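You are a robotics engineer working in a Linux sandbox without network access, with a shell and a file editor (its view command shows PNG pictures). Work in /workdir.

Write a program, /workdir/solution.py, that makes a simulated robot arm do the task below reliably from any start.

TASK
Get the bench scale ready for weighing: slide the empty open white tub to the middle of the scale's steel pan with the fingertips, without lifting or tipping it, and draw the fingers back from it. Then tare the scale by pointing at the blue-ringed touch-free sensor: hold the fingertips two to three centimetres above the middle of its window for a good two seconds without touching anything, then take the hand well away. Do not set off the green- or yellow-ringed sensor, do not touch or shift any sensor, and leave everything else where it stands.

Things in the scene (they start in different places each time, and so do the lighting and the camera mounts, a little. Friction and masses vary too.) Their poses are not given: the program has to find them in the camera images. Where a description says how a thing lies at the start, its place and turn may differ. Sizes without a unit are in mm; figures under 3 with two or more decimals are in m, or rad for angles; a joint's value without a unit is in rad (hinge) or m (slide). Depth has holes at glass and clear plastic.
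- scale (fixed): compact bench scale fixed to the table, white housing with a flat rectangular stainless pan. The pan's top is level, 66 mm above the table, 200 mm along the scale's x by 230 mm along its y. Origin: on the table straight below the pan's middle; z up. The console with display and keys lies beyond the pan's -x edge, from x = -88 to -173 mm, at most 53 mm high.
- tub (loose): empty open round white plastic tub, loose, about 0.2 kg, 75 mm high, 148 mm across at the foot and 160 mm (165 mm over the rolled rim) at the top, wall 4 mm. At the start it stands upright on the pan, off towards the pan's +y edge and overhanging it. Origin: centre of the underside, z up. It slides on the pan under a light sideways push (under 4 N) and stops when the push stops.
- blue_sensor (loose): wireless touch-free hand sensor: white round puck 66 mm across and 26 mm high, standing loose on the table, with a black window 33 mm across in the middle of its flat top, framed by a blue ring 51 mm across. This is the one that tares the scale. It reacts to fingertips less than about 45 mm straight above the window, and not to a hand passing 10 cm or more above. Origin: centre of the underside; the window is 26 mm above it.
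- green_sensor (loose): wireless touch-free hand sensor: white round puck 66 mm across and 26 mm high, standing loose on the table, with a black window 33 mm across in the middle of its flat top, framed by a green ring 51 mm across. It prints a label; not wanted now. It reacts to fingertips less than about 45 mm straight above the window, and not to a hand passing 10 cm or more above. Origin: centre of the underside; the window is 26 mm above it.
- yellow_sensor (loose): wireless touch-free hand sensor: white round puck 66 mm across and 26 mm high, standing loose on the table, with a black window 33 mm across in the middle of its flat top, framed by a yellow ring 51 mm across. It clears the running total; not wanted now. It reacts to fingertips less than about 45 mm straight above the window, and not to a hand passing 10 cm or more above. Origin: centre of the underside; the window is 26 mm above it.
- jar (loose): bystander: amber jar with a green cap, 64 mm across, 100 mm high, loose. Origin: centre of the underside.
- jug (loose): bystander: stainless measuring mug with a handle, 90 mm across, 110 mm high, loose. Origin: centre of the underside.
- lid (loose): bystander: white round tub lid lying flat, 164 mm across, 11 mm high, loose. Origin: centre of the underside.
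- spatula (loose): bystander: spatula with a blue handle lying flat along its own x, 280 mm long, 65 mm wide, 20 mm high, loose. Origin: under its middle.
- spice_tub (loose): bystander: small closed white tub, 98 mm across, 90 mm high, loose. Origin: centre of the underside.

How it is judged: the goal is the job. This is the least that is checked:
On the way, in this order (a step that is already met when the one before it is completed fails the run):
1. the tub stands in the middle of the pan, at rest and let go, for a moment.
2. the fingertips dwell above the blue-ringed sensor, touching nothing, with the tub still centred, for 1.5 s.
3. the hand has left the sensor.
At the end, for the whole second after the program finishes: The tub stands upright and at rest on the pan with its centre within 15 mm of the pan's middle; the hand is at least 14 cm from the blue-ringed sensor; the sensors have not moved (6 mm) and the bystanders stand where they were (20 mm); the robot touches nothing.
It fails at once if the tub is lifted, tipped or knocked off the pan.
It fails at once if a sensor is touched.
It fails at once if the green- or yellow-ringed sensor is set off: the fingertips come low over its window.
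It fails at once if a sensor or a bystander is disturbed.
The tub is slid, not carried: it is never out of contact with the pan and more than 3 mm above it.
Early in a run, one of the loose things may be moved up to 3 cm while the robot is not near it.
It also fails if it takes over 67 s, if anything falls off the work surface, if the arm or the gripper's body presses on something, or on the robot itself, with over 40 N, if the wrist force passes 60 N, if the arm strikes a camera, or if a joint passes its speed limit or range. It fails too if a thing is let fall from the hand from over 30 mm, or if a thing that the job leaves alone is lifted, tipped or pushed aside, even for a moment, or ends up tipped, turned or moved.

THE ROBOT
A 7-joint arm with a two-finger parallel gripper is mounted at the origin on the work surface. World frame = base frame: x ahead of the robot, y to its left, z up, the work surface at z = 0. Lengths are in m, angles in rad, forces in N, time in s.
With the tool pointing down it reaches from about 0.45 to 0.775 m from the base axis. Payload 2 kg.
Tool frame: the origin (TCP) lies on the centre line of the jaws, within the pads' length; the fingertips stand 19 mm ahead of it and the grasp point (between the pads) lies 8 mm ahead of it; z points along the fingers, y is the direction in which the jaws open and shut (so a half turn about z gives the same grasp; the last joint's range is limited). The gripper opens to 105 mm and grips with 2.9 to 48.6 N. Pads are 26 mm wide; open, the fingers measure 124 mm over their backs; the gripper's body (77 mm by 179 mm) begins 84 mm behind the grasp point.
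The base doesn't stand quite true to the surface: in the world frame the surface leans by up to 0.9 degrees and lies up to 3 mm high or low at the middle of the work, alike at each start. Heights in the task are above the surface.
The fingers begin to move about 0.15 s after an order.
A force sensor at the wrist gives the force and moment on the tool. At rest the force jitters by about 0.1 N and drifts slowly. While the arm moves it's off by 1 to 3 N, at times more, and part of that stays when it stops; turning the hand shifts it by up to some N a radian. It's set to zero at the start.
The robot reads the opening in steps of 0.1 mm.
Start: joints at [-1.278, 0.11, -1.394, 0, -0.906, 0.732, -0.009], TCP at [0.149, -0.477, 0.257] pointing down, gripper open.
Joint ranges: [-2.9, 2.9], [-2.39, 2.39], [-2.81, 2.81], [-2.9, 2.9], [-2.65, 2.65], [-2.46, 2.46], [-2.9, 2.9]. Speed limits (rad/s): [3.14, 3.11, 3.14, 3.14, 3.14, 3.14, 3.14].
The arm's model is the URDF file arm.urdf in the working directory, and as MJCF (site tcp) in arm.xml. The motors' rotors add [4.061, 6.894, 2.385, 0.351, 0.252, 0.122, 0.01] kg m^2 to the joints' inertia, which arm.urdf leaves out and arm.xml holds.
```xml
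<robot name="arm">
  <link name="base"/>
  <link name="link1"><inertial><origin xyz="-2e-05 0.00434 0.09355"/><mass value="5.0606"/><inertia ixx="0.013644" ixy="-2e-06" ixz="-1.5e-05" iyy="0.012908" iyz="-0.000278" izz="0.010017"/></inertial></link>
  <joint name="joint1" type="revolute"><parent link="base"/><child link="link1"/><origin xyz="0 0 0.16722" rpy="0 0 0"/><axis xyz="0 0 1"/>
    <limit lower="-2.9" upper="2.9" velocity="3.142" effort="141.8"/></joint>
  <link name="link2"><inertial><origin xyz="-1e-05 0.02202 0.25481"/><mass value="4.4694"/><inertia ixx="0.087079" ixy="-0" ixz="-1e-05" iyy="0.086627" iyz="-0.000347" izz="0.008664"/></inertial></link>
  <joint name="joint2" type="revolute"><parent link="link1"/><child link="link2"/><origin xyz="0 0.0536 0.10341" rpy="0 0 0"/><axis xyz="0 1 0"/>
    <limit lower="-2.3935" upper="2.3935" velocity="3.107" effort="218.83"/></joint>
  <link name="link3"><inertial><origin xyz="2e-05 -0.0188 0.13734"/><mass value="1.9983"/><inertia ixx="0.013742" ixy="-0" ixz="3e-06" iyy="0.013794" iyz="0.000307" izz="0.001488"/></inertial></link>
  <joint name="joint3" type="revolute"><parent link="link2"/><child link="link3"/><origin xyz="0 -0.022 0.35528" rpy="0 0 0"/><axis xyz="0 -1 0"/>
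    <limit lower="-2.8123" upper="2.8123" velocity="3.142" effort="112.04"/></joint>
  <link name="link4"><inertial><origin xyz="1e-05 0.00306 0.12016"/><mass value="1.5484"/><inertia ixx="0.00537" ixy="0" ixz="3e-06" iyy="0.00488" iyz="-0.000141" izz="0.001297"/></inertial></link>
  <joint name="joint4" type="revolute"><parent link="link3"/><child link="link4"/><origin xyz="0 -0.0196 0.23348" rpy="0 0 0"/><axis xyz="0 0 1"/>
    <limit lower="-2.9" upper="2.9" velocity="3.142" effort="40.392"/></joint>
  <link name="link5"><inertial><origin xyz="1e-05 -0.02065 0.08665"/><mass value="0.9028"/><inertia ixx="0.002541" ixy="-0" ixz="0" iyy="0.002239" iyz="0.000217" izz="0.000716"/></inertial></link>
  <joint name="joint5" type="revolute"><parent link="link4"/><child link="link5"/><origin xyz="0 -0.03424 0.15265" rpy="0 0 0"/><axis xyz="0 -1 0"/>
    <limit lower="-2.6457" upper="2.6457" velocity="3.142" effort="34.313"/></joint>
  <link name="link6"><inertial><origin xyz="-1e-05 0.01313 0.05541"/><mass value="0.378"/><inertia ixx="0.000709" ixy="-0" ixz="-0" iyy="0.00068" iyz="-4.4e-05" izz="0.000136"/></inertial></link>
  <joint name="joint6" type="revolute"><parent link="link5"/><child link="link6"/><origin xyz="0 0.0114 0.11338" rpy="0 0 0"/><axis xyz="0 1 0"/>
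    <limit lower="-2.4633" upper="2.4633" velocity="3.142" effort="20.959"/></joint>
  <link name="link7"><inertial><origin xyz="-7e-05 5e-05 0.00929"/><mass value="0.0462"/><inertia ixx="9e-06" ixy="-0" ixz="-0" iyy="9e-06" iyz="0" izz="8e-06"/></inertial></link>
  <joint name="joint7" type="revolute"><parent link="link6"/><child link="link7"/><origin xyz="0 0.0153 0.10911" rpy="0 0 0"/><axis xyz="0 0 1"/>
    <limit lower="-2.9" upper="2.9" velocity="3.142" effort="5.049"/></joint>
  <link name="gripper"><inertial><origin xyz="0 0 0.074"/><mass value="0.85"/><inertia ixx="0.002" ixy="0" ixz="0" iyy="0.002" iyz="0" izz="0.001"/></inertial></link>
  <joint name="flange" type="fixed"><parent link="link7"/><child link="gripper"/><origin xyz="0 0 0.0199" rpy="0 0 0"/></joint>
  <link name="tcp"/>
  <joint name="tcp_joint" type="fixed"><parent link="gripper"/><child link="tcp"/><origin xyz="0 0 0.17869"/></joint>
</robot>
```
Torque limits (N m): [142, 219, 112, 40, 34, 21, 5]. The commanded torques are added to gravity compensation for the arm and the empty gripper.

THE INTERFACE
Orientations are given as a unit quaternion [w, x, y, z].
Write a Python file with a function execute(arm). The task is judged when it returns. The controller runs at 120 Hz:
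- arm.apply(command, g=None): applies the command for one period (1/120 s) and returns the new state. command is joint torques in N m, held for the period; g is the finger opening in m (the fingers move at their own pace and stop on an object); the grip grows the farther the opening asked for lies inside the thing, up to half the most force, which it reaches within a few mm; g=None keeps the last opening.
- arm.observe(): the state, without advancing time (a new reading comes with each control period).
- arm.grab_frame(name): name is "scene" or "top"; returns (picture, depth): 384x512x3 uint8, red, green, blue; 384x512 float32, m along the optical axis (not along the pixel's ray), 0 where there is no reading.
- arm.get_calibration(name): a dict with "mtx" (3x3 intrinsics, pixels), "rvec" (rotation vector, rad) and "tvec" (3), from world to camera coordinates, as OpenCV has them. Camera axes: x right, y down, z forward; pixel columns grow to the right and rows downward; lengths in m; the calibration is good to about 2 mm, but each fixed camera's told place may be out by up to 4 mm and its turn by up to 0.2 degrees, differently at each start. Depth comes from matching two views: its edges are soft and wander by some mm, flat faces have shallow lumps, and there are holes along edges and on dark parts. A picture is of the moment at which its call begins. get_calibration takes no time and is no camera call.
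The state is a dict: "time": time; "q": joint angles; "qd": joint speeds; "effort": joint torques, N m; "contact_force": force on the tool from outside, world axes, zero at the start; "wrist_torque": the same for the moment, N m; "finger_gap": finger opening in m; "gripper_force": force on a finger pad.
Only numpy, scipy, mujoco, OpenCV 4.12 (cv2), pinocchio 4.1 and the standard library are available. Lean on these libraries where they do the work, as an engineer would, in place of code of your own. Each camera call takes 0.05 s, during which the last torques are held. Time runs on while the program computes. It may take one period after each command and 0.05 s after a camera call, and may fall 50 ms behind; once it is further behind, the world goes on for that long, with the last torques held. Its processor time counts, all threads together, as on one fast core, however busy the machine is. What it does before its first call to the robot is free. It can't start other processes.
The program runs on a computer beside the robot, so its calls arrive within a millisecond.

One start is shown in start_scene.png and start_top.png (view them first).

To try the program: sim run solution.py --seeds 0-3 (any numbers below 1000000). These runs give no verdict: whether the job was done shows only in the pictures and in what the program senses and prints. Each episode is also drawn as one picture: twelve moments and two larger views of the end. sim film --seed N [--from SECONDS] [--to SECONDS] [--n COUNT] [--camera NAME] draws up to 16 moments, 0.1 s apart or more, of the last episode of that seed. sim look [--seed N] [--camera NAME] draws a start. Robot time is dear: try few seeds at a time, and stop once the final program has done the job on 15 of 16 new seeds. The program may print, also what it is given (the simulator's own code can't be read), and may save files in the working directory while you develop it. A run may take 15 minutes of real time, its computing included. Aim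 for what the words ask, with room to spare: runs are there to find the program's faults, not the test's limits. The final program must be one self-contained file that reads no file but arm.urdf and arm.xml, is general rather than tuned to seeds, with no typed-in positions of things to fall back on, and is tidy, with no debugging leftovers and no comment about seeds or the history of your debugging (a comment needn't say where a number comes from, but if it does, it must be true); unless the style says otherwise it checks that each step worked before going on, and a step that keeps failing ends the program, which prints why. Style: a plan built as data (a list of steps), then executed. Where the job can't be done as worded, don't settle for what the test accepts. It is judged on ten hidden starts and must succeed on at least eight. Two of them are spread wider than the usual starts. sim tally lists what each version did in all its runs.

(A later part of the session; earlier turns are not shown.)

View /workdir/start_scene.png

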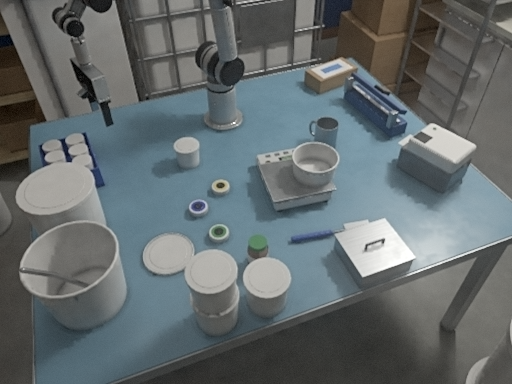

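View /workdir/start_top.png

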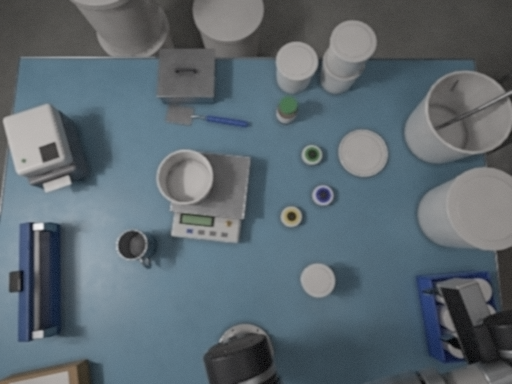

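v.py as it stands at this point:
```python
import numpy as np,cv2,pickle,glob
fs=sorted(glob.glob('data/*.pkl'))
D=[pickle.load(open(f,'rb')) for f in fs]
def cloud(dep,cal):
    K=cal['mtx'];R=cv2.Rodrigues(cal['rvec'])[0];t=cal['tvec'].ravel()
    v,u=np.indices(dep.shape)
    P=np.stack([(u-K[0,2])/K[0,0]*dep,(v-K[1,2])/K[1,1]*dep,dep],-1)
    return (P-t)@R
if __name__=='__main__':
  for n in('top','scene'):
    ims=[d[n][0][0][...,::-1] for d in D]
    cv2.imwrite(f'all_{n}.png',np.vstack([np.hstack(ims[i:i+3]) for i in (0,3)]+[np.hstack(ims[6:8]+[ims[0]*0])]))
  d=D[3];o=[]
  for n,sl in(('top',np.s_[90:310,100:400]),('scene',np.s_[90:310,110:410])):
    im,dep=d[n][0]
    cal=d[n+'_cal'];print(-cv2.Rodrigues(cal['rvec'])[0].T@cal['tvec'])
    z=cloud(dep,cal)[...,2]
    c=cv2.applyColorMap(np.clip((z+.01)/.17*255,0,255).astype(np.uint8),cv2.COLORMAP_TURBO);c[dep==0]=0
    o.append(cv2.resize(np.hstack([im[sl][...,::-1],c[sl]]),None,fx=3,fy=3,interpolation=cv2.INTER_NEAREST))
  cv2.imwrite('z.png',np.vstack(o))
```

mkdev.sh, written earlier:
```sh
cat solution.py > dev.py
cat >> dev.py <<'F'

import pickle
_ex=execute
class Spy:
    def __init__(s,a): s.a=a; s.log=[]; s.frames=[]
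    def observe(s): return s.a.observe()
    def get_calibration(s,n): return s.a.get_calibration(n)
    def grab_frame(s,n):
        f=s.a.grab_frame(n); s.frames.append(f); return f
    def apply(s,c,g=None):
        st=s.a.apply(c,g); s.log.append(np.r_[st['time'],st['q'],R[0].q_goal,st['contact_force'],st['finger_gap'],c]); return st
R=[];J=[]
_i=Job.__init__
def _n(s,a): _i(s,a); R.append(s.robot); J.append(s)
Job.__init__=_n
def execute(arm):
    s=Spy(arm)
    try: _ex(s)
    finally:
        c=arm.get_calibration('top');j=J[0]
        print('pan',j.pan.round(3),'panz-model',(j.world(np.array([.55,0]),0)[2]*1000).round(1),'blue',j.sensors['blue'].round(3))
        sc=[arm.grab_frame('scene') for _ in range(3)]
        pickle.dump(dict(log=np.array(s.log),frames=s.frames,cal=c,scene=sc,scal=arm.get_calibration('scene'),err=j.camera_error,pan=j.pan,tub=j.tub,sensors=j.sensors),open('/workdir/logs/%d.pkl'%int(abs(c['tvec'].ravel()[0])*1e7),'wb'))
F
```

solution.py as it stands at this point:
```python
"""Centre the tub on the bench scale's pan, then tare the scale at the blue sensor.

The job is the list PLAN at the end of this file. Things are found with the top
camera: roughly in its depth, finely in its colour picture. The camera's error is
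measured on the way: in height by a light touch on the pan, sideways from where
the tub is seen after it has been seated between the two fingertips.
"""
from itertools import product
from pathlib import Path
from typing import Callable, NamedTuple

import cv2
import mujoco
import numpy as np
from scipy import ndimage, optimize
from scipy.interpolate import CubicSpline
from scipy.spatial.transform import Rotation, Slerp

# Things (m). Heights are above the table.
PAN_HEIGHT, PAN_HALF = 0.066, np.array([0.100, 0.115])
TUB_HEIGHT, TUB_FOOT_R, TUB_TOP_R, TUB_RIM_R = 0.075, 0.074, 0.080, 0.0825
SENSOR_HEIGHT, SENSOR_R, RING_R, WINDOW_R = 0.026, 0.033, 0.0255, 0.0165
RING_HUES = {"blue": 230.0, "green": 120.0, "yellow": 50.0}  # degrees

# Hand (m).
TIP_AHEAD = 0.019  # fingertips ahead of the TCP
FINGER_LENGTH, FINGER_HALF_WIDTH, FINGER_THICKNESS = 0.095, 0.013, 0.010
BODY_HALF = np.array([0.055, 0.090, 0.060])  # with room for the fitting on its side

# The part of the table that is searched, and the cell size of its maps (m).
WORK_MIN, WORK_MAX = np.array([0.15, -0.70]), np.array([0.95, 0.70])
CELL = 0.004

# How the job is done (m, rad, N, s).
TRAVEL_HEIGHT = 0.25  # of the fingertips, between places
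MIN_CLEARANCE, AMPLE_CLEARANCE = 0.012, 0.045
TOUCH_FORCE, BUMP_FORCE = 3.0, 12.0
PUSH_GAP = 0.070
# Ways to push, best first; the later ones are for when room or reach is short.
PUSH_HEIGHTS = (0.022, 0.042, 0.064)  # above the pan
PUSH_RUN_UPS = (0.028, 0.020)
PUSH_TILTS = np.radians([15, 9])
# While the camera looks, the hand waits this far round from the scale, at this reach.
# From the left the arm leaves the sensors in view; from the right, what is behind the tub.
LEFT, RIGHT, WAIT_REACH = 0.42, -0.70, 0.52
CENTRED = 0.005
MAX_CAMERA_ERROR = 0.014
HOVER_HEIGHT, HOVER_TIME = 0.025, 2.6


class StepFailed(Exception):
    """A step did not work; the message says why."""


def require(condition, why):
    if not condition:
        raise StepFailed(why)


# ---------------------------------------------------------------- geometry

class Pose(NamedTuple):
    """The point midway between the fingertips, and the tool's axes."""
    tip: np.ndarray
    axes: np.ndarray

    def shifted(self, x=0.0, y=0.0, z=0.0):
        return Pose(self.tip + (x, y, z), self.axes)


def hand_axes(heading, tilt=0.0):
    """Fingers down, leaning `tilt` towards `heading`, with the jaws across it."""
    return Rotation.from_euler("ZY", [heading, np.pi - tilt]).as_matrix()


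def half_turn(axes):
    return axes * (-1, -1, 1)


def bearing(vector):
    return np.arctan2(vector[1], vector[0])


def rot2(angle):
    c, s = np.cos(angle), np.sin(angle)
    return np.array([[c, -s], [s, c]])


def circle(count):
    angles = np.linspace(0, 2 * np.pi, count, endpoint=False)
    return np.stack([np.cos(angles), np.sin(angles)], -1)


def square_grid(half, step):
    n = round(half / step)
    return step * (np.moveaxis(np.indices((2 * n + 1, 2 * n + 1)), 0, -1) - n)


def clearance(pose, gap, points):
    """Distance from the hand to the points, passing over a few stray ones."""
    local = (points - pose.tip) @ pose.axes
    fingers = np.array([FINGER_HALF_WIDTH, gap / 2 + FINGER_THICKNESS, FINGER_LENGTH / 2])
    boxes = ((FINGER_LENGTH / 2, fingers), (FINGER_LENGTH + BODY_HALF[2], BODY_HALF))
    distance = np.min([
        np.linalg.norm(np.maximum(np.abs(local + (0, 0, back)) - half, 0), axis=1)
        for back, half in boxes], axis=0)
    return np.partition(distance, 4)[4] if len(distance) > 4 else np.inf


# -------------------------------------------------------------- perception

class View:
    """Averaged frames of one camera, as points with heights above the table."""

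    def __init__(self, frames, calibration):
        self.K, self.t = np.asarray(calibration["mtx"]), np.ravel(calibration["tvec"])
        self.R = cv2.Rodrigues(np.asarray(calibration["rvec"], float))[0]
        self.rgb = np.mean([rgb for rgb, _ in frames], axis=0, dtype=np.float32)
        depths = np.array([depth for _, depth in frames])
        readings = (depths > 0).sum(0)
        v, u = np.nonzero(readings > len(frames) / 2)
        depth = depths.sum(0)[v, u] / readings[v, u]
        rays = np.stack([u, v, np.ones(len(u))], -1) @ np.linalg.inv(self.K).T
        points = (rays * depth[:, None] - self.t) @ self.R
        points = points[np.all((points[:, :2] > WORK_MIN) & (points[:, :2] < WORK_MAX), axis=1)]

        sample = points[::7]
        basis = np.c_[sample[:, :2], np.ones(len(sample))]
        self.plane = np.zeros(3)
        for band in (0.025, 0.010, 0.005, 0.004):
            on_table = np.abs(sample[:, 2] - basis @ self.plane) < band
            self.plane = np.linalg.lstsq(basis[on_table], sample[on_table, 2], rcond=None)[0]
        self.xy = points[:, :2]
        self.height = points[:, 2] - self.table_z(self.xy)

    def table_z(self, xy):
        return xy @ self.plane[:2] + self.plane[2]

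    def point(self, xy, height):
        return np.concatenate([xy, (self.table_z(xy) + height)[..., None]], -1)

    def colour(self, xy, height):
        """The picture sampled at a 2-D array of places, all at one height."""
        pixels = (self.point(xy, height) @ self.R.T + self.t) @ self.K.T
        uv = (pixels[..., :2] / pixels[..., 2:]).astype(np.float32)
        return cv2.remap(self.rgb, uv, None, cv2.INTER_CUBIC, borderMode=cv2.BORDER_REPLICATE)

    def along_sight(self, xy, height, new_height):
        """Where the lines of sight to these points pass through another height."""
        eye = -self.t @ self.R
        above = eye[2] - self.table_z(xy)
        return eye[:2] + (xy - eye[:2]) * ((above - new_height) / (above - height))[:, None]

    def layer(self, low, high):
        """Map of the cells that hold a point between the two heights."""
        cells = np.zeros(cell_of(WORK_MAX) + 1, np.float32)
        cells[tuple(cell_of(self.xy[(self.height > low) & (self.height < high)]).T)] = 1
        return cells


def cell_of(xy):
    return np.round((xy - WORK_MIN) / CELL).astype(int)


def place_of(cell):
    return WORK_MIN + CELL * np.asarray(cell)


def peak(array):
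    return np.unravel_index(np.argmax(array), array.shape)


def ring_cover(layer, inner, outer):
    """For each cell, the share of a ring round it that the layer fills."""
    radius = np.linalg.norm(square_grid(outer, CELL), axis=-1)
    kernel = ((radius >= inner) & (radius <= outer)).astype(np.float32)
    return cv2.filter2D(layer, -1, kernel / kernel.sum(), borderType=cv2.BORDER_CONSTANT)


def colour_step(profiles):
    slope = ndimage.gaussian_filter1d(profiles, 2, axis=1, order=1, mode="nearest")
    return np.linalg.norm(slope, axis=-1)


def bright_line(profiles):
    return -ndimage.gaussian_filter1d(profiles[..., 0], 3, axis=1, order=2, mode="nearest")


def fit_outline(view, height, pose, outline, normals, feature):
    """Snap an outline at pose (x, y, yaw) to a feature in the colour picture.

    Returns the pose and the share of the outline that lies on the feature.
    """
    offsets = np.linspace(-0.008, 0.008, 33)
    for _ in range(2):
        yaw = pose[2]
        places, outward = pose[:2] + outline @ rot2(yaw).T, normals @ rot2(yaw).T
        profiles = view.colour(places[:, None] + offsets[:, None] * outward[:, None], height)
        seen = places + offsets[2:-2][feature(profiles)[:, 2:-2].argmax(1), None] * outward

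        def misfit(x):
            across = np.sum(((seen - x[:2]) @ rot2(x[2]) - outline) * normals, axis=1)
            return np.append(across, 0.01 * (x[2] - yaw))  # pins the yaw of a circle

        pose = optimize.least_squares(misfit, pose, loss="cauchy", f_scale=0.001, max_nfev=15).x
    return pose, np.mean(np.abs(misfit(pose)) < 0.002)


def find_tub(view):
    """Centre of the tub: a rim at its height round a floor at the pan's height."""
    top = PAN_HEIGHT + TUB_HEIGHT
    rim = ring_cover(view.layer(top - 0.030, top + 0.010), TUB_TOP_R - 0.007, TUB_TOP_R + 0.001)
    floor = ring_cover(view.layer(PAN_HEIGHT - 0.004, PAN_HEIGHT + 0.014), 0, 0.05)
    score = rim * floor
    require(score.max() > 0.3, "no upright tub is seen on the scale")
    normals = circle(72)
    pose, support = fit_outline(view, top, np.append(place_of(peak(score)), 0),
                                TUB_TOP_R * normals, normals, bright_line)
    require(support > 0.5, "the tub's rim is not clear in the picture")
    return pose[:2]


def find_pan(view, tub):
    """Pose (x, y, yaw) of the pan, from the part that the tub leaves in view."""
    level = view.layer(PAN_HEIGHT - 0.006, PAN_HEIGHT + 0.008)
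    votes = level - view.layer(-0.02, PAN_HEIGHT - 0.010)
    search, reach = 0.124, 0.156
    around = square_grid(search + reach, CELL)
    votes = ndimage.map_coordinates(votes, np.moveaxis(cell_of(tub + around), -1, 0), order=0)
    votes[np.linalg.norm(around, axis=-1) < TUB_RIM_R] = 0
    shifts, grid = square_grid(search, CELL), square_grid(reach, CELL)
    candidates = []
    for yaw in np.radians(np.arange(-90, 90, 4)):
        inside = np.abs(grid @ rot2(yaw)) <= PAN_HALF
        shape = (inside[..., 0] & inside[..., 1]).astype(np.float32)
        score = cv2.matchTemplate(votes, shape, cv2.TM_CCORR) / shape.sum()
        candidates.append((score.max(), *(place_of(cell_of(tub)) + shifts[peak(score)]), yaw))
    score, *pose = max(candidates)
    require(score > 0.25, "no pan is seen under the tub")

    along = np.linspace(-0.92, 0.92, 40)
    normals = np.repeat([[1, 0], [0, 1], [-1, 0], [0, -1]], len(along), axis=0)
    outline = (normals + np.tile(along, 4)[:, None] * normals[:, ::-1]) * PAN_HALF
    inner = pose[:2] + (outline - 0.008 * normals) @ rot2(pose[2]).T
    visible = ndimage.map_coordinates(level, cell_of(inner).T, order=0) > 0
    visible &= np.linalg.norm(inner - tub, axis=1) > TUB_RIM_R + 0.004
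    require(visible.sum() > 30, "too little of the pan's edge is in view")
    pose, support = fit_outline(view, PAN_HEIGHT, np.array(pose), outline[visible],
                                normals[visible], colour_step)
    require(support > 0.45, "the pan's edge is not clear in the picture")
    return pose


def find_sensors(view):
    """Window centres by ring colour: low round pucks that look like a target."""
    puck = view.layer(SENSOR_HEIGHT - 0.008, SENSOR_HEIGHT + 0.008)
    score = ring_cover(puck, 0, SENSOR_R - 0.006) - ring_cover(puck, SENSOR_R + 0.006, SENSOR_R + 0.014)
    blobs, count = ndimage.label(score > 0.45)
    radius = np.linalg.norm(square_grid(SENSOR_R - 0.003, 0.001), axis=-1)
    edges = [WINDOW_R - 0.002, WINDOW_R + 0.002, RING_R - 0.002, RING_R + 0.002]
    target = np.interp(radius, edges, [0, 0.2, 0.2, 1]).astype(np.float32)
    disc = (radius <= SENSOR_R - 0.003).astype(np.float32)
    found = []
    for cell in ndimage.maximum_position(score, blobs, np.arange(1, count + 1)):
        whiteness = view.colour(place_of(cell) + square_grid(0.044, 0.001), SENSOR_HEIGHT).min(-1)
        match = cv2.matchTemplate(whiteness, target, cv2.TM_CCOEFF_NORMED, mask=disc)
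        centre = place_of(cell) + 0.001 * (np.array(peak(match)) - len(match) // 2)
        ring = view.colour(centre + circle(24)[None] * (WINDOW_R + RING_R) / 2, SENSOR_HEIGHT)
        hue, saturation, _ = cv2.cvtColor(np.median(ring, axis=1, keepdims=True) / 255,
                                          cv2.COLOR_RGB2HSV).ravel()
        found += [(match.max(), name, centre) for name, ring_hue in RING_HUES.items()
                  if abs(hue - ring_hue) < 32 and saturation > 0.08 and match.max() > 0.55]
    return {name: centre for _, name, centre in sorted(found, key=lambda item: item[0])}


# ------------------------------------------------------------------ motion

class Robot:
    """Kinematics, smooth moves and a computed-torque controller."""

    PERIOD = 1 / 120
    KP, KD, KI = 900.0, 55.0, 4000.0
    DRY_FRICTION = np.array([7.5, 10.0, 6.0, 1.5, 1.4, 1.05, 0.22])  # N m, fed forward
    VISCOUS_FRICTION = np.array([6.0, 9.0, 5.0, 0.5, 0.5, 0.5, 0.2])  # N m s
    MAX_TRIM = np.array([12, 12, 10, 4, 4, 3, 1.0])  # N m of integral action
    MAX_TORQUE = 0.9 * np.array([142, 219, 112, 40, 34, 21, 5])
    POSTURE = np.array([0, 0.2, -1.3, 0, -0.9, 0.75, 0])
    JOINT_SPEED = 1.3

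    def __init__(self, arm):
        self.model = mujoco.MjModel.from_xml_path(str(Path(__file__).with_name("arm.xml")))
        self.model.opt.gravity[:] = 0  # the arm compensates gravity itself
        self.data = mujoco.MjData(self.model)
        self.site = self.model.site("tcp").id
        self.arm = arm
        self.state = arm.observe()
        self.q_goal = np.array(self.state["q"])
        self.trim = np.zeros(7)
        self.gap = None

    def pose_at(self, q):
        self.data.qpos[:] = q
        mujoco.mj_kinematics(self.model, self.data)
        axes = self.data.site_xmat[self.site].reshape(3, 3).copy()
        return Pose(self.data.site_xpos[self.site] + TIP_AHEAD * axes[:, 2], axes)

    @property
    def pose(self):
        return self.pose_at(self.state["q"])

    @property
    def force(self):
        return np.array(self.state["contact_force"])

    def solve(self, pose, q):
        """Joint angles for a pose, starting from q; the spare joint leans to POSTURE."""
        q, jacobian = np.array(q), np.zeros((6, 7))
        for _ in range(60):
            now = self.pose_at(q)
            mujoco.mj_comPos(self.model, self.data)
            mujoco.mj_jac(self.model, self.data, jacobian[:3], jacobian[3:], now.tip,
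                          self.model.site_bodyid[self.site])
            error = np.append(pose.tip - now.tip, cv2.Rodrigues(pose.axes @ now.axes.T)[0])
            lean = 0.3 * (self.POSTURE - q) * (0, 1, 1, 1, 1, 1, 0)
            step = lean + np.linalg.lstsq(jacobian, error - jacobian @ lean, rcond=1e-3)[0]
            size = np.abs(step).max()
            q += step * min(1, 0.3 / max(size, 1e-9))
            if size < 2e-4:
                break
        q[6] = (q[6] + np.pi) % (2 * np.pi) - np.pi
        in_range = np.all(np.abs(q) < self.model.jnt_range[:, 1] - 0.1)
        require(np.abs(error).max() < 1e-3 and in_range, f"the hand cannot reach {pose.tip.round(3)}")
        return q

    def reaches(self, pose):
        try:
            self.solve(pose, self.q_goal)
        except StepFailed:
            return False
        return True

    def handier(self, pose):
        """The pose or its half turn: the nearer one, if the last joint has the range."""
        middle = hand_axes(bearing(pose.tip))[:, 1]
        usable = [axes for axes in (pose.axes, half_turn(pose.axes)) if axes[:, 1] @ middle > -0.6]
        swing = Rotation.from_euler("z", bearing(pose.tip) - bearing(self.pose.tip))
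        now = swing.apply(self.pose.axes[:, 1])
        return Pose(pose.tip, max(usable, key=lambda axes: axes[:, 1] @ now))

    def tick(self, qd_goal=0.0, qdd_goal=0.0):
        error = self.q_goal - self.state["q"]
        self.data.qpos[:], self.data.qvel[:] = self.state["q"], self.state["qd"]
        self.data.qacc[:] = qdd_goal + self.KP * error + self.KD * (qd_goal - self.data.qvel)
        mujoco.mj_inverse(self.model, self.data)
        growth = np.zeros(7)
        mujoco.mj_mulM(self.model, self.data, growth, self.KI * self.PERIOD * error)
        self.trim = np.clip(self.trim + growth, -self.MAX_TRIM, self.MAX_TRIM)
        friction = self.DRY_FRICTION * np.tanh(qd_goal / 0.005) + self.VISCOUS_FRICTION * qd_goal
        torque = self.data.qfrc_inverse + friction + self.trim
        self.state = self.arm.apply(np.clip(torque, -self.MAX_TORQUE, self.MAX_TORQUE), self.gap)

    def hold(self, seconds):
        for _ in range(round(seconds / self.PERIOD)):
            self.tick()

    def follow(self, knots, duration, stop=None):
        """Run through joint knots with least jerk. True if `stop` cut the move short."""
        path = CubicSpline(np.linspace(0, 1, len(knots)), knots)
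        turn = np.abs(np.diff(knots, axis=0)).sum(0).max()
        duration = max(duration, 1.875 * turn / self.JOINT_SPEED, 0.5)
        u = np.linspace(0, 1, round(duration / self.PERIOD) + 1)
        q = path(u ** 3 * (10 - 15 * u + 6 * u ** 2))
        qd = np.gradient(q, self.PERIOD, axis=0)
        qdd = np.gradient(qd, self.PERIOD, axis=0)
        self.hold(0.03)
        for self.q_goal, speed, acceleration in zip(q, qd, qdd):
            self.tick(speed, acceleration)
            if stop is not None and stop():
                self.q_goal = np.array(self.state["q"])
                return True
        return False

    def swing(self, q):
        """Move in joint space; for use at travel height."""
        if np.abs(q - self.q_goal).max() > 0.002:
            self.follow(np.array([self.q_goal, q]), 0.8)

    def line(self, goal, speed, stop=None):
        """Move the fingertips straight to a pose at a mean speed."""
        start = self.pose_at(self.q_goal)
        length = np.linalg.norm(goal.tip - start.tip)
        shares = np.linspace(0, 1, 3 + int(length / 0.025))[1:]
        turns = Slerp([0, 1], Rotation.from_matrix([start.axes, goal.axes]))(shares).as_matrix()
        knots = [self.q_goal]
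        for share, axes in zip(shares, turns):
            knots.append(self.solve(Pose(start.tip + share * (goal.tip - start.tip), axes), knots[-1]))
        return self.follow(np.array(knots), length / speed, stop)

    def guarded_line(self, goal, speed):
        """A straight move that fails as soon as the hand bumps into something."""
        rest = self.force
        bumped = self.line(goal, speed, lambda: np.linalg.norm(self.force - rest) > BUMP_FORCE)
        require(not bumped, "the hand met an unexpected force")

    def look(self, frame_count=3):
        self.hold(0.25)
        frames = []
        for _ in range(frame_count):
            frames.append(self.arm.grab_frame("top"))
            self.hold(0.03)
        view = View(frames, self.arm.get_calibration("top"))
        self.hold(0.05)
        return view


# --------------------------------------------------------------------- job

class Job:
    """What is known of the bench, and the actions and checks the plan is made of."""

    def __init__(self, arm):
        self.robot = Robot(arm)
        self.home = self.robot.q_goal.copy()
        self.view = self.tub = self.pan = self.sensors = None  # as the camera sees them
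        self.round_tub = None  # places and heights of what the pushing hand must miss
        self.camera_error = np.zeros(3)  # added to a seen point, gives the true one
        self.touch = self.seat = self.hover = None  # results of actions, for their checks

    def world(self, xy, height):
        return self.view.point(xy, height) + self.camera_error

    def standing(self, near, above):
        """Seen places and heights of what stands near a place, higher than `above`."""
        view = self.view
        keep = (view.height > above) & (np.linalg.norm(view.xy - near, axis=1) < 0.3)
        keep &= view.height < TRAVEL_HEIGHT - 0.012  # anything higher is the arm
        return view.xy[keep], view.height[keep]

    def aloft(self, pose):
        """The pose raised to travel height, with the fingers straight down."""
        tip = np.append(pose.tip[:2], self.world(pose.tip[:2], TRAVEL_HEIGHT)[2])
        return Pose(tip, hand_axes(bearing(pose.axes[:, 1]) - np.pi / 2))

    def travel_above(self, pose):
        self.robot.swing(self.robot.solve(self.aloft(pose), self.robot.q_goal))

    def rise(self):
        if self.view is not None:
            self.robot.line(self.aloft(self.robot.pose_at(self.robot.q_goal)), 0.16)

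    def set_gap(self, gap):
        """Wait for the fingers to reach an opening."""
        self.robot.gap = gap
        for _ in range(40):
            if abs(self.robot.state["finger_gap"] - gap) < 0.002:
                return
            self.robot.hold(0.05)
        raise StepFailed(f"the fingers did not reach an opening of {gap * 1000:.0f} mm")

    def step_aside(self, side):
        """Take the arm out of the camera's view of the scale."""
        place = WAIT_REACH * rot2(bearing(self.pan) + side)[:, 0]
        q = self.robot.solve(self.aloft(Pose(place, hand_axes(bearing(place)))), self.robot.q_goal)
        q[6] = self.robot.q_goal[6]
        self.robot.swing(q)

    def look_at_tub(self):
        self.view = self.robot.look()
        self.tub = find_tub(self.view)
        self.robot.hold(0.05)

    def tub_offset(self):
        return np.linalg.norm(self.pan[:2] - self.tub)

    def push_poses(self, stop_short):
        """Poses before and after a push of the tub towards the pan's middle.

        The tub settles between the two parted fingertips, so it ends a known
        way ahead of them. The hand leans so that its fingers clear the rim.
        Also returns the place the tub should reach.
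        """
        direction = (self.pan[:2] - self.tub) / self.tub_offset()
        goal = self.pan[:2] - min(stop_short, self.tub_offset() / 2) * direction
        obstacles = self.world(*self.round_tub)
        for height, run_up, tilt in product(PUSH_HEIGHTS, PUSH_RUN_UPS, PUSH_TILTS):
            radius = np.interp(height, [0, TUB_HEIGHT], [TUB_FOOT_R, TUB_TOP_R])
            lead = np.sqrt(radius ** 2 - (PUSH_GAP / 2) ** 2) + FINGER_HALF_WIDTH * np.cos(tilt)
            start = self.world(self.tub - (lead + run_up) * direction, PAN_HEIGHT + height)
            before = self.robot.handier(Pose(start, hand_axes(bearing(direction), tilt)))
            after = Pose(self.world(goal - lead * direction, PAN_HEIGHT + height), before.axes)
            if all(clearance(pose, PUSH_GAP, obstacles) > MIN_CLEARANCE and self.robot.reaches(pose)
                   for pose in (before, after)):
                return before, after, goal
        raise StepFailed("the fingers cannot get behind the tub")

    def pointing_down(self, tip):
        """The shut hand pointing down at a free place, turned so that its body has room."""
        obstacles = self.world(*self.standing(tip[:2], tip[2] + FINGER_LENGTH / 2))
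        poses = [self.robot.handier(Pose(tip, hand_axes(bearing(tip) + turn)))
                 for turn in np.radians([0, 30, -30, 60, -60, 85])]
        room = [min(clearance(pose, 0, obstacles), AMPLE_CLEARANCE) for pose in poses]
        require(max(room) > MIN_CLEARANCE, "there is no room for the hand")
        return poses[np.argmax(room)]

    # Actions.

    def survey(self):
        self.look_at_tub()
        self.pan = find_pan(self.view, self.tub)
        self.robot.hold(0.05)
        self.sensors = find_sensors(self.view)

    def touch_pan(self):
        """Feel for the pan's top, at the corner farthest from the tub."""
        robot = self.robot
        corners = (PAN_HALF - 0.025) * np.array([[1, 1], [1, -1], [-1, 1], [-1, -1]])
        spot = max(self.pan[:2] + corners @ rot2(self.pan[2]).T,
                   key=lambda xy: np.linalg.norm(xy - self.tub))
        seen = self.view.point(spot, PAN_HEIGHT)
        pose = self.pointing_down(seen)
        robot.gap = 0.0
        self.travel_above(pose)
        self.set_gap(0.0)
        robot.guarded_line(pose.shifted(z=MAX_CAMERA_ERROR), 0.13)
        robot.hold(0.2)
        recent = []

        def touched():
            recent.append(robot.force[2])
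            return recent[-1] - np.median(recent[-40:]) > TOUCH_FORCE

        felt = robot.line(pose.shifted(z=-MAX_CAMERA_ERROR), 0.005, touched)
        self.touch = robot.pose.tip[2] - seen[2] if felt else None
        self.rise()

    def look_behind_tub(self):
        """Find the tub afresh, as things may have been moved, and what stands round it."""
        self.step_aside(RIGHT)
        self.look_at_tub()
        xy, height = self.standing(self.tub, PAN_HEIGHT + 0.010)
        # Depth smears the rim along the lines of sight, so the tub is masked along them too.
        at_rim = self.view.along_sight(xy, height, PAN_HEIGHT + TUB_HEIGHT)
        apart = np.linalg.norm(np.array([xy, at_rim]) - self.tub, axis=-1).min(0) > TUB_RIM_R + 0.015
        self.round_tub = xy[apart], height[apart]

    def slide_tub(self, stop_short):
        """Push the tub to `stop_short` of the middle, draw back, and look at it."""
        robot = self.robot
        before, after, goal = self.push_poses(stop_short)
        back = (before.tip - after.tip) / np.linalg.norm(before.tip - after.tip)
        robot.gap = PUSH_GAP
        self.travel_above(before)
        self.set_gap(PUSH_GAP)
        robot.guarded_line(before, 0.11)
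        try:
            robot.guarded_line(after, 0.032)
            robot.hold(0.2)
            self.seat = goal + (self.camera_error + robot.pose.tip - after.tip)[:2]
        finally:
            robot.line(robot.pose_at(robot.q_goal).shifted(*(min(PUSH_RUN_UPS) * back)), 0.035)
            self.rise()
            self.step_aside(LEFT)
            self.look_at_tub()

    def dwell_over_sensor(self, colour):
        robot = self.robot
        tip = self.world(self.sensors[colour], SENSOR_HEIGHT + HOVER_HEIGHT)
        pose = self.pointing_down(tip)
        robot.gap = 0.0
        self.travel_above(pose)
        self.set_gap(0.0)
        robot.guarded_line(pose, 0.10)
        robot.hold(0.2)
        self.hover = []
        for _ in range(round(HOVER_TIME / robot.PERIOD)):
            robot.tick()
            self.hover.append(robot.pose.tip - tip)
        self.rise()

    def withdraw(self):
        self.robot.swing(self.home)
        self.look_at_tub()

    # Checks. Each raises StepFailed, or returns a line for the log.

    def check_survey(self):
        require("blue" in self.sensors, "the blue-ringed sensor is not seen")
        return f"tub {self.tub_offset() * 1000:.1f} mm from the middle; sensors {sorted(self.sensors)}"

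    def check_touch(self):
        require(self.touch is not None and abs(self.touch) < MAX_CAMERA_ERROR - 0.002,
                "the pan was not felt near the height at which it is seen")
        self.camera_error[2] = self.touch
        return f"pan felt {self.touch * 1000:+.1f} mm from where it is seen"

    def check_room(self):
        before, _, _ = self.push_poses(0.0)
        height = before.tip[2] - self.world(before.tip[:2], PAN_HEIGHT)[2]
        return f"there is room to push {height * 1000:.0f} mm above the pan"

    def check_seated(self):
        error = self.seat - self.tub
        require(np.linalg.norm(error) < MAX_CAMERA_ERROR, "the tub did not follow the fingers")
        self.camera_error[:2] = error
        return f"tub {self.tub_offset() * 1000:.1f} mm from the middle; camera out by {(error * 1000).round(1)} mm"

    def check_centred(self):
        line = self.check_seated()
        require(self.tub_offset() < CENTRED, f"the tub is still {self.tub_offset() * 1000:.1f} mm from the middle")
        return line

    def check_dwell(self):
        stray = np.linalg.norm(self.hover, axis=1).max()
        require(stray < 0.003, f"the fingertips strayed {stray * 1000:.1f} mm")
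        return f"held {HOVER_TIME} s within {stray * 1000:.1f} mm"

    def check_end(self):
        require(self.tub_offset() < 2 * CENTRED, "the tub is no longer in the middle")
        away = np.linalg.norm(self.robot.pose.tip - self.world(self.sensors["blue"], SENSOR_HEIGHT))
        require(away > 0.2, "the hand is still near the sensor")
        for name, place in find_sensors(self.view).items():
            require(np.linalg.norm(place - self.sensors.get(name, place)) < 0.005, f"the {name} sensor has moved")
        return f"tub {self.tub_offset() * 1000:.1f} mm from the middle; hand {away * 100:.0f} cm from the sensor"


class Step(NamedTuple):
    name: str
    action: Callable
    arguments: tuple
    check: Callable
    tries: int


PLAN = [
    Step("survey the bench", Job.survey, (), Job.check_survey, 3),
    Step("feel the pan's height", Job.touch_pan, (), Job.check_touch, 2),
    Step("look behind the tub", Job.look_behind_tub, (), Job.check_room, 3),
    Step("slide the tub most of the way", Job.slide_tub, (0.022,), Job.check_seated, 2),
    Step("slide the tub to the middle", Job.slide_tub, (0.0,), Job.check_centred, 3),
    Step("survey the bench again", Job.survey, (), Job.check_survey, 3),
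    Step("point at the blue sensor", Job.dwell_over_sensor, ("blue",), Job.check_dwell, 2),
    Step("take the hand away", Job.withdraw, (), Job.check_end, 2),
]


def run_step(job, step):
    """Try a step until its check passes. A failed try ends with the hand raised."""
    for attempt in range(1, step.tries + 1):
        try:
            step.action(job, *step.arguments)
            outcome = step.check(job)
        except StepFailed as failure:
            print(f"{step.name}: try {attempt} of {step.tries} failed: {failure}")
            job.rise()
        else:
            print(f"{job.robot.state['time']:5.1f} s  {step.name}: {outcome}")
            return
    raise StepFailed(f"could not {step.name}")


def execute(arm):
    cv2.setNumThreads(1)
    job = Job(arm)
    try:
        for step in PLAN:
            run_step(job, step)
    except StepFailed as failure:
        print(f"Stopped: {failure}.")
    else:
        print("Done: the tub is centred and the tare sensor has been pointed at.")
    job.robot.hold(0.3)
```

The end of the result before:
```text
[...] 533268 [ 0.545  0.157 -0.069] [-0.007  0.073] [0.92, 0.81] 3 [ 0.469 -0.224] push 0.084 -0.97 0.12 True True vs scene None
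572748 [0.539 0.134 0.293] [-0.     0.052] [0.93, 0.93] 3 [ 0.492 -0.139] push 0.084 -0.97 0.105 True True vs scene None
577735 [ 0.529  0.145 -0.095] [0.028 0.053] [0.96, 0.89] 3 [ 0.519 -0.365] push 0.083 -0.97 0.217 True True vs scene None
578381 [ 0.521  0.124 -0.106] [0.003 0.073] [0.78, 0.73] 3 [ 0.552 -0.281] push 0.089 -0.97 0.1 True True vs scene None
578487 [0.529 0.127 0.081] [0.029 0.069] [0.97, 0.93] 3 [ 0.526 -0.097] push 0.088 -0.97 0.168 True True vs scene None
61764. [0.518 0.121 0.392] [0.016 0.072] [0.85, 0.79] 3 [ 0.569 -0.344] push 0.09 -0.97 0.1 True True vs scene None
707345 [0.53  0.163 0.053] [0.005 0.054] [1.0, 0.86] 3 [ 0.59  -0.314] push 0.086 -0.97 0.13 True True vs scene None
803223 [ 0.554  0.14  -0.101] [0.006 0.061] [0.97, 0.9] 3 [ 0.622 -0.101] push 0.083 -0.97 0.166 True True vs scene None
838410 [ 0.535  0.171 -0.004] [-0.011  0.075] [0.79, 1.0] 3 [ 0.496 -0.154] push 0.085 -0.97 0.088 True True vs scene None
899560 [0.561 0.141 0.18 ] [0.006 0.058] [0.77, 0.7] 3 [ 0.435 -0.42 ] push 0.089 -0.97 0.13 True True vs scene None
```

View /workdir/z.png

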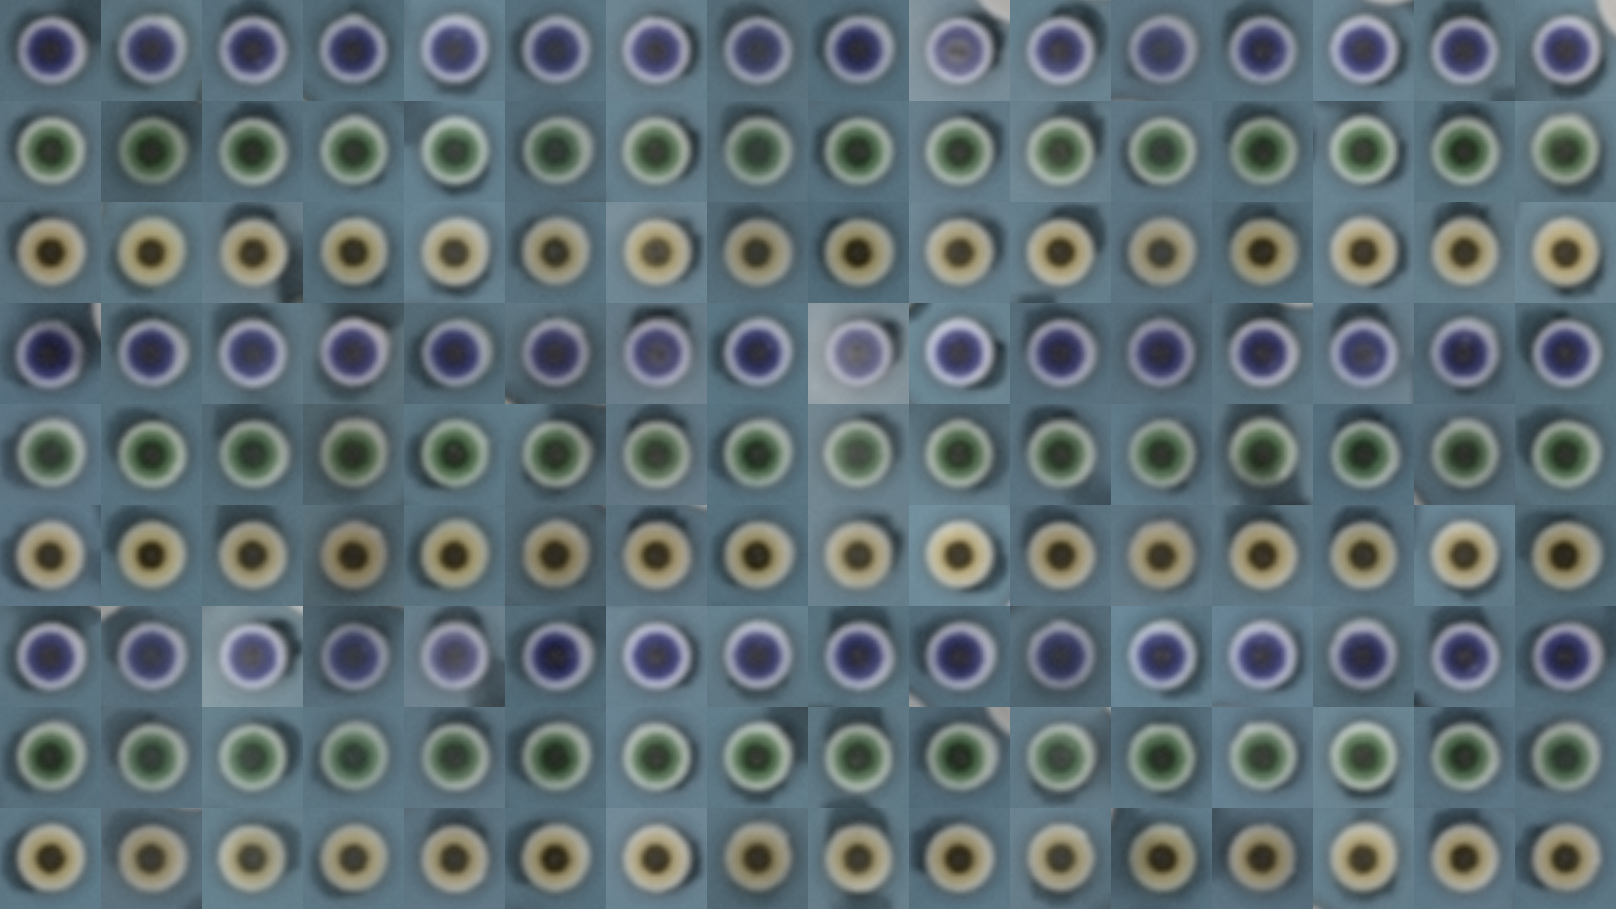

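```bash
cd /workdir; cat > t6.py <<'E'
from v import D,fs
import solution,pickle,glob
from solution import *
np.set_printoptions(suppress=True,precision=3,linewidth=200)
src=open('solution.py').read().replace("        found += [","        LOG.append((match.max(),hue,saturation,score[cell]))\n        found += [")
G={'LOG':[],'__file__':'solution.py'};exec(src,G)
Vs=[View(d['top'],d['top_cal']) for d in D]
for f in glob.glob('logs/*'):
    d=pickle.load(open(f,'rb'));F=d['frames'];Vs+=[View(F[i:i+3],d['cal']) for i in range(3,len(F),3)]
rad=[];S=[]
for V in Vs:
    G['find_sensors'](V);t=find_tub(V);n=circle(72);r=np.linspace(.07,.09,41)
    b=bright_line(V.colour(t+r[:,None]*n[:,None],.141));rr=r[3:-3][b[:,3:-3].argmax(1)];rad.append(np.median(rr))
    S.append([fit_outline(V,.141,np.r_[t,0],R*n,n,bright_line)[1] for R in(.08,.079,.0785,.078)])
print(np.percentile(rad,[0,10,50,90,100])*1000);print(np.percentile(S,[0,5,50],axis=0))
L=np.array(G['LOG']);print(len(L),len(Vs))
for h in(230,120,50):
    k=(abs(L[:,1]-h)<32)&(L[:,0]>.55);print(h,k.sum(),L[k].min(0),L[k].max(0))
print(L[L[:,0]<.68][:20])
E
python3 t6.py
```

```text
[78.5 79.  79.  79.5 80. ]
[[0.63  0.74  0.795 0.781]
 [0.726 0.863 0.865 0.842]
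 [0.863 0.986 1.    0.993]]
244 84
230 81 [  0.687 230.913   0.204   0.497] [  0.943 238.82    0.363   1.   ]
120 82 [  0.672 108.09    0.15    0.648] [  0.918 132.122   0.228   1.   ]
50 81 [ 0.751 44.68   0.2    0.959] [ 0.816 50.939  0.279  1.   ]
[[  0.672 120.814   0.177   0.648]]
```

```bash
cd /workdir; python3 - <<'E'
s=open('solution.py').read()
def rep(a,b,n=1):
    global s
    assert s.count(a)==n,a
    s=s.replace(a,b)
rep("TUB_TOP_R * normals, normals","(TUB_TOP_R - 0.001) * normals, normals")
rep("abs(hue - ring_hue) < 32 and saturation > 0.08 and match.max() > 0.55","abs(hue - ring_hue) < 28 and saturation > 0.06 and match.max() > 0.45")
rep("score > 0.45)","score > 0.40)")
open('solution.py','w').write(s)
E
python3 t6.py | tail -6; sh mkdev.sh; sed -i 's/(0.022,), Job/(-0.010,), Job/' dev.py; sim run dev.py --seeds 1,4
```

```text
 [0.877 0.986 0.986 0.986]]
244 84
230 81 [  0.687 230.913   0.204   0.497] [  0.943 238.82    0.363   1.   ]
120 82 [  0.672 108.09    0.15    0.648] [  0.918 132.122   0.228   1.   ]
50 81 [ 0.751 44.68   0.2    0.959] [ 0.816 50.939  0.279  1.   ]
[[  0.672 120.814   0.177   0.648]]
seed 1: ran (39.48 s)
  peaks (forces smoothed over 0.04 s; joint_speed as a share of its limit): {'wrist_N': 2.8, 'joint_speed': 0.42}
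  printed:
      0.7 s  survey the bench: tub 63.7 mm from the middle; sensors ['blue', 'green', 'yellow']
      8.4 s  feel the pan's height: pan felt -0.2 mm from where it is seen
      9.9 s  look behind the tub: there is room to push 22 mm above the pan
     19.4 s  slide the tub most of the way: tub 3.4 mm from the middle; camera out by [ 5.9 -5.4] mm
     26.3 s  slide the tub to the middle: tub 0.9 mm from the middle; camera out by [ 4.8 -4.1] mm
     26.9 s  survey the bench again: tub 1.0 mm from the middle; sensors ['blue', 'green', 'yellow']
     35.9 s  point at the blue sensor: held 2.6 s within 0.5 mm
     37.7 s  take the hand away: tub 0.9 mm from the middle; hand 50 cm from the sensor
    Done: the tub is centred and the tare sensor has been pointed at.
    tub track [[0.4904, 0.2351], [0.4904, 0.2352]] room [0.052, (0.086, -0.97, 0.022), (0.086, -0.97, 0.022), (0.087, -0.97, 0.222), 0.062] maxerr
    pan [0.526 0.182 0.418] panz-model -1.0 blue [ 0.539 -0.245]
seed 4: ran (38.25 s)
  peaks (forces smoothed over 0.04 s; joint_speed as a share of its limit): {'wrist_N': 4.82, 'joint_speed': 0.42}
  printed:
      0.7 s  survey the bench: tub 61.3 mm from the middle; sensors ['blue', 'green', 'yellow']
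      7.9 s  feel the pan's height: pan felt +3.3 mm from where it is seen
      9.4 s  look behind the tub: there is room to push 22 mm above the pan
     18.7 s  slide the tub most of the way: tub 9.9 mm from the middle; camera out by [ 1.4 -0.1] mm
     25.8 s  slide the tub to the middle: tub 1.1 mm from the middle; camera out by [1.3 1.2] mm
     26.4 s  survey the bench again: tub 1.3 mm from the middle; sensors ['blue', 'green', 'yellow']
     34.3 s  point at the blue sensor: held 2.6 s within 0.5 mm
     36.5 s  take the hand away: tub 1.4 mm from the middle; hand 64 cm from the sensor
    Done: the tub is centred and the tare sensor has been pointed at.
    tub track [[0.5659, 0.2003], [0.566, 0.2004]] room [0.049, (0.086, -0.97, 0.166), (0.086, -0.97, 0.166), (0.087, -0.97, 0.269), 0.061] maxerr
    pan [ 0.554  0.14  -0.102] panz-model -0.8 blue [ 0.622 -0.101]
seed 1 drawn, picture: /workdir/pics/film_57_1.png
seed 4 drawn, picture: /workdir/pics/film_57_4.png
2 run
```

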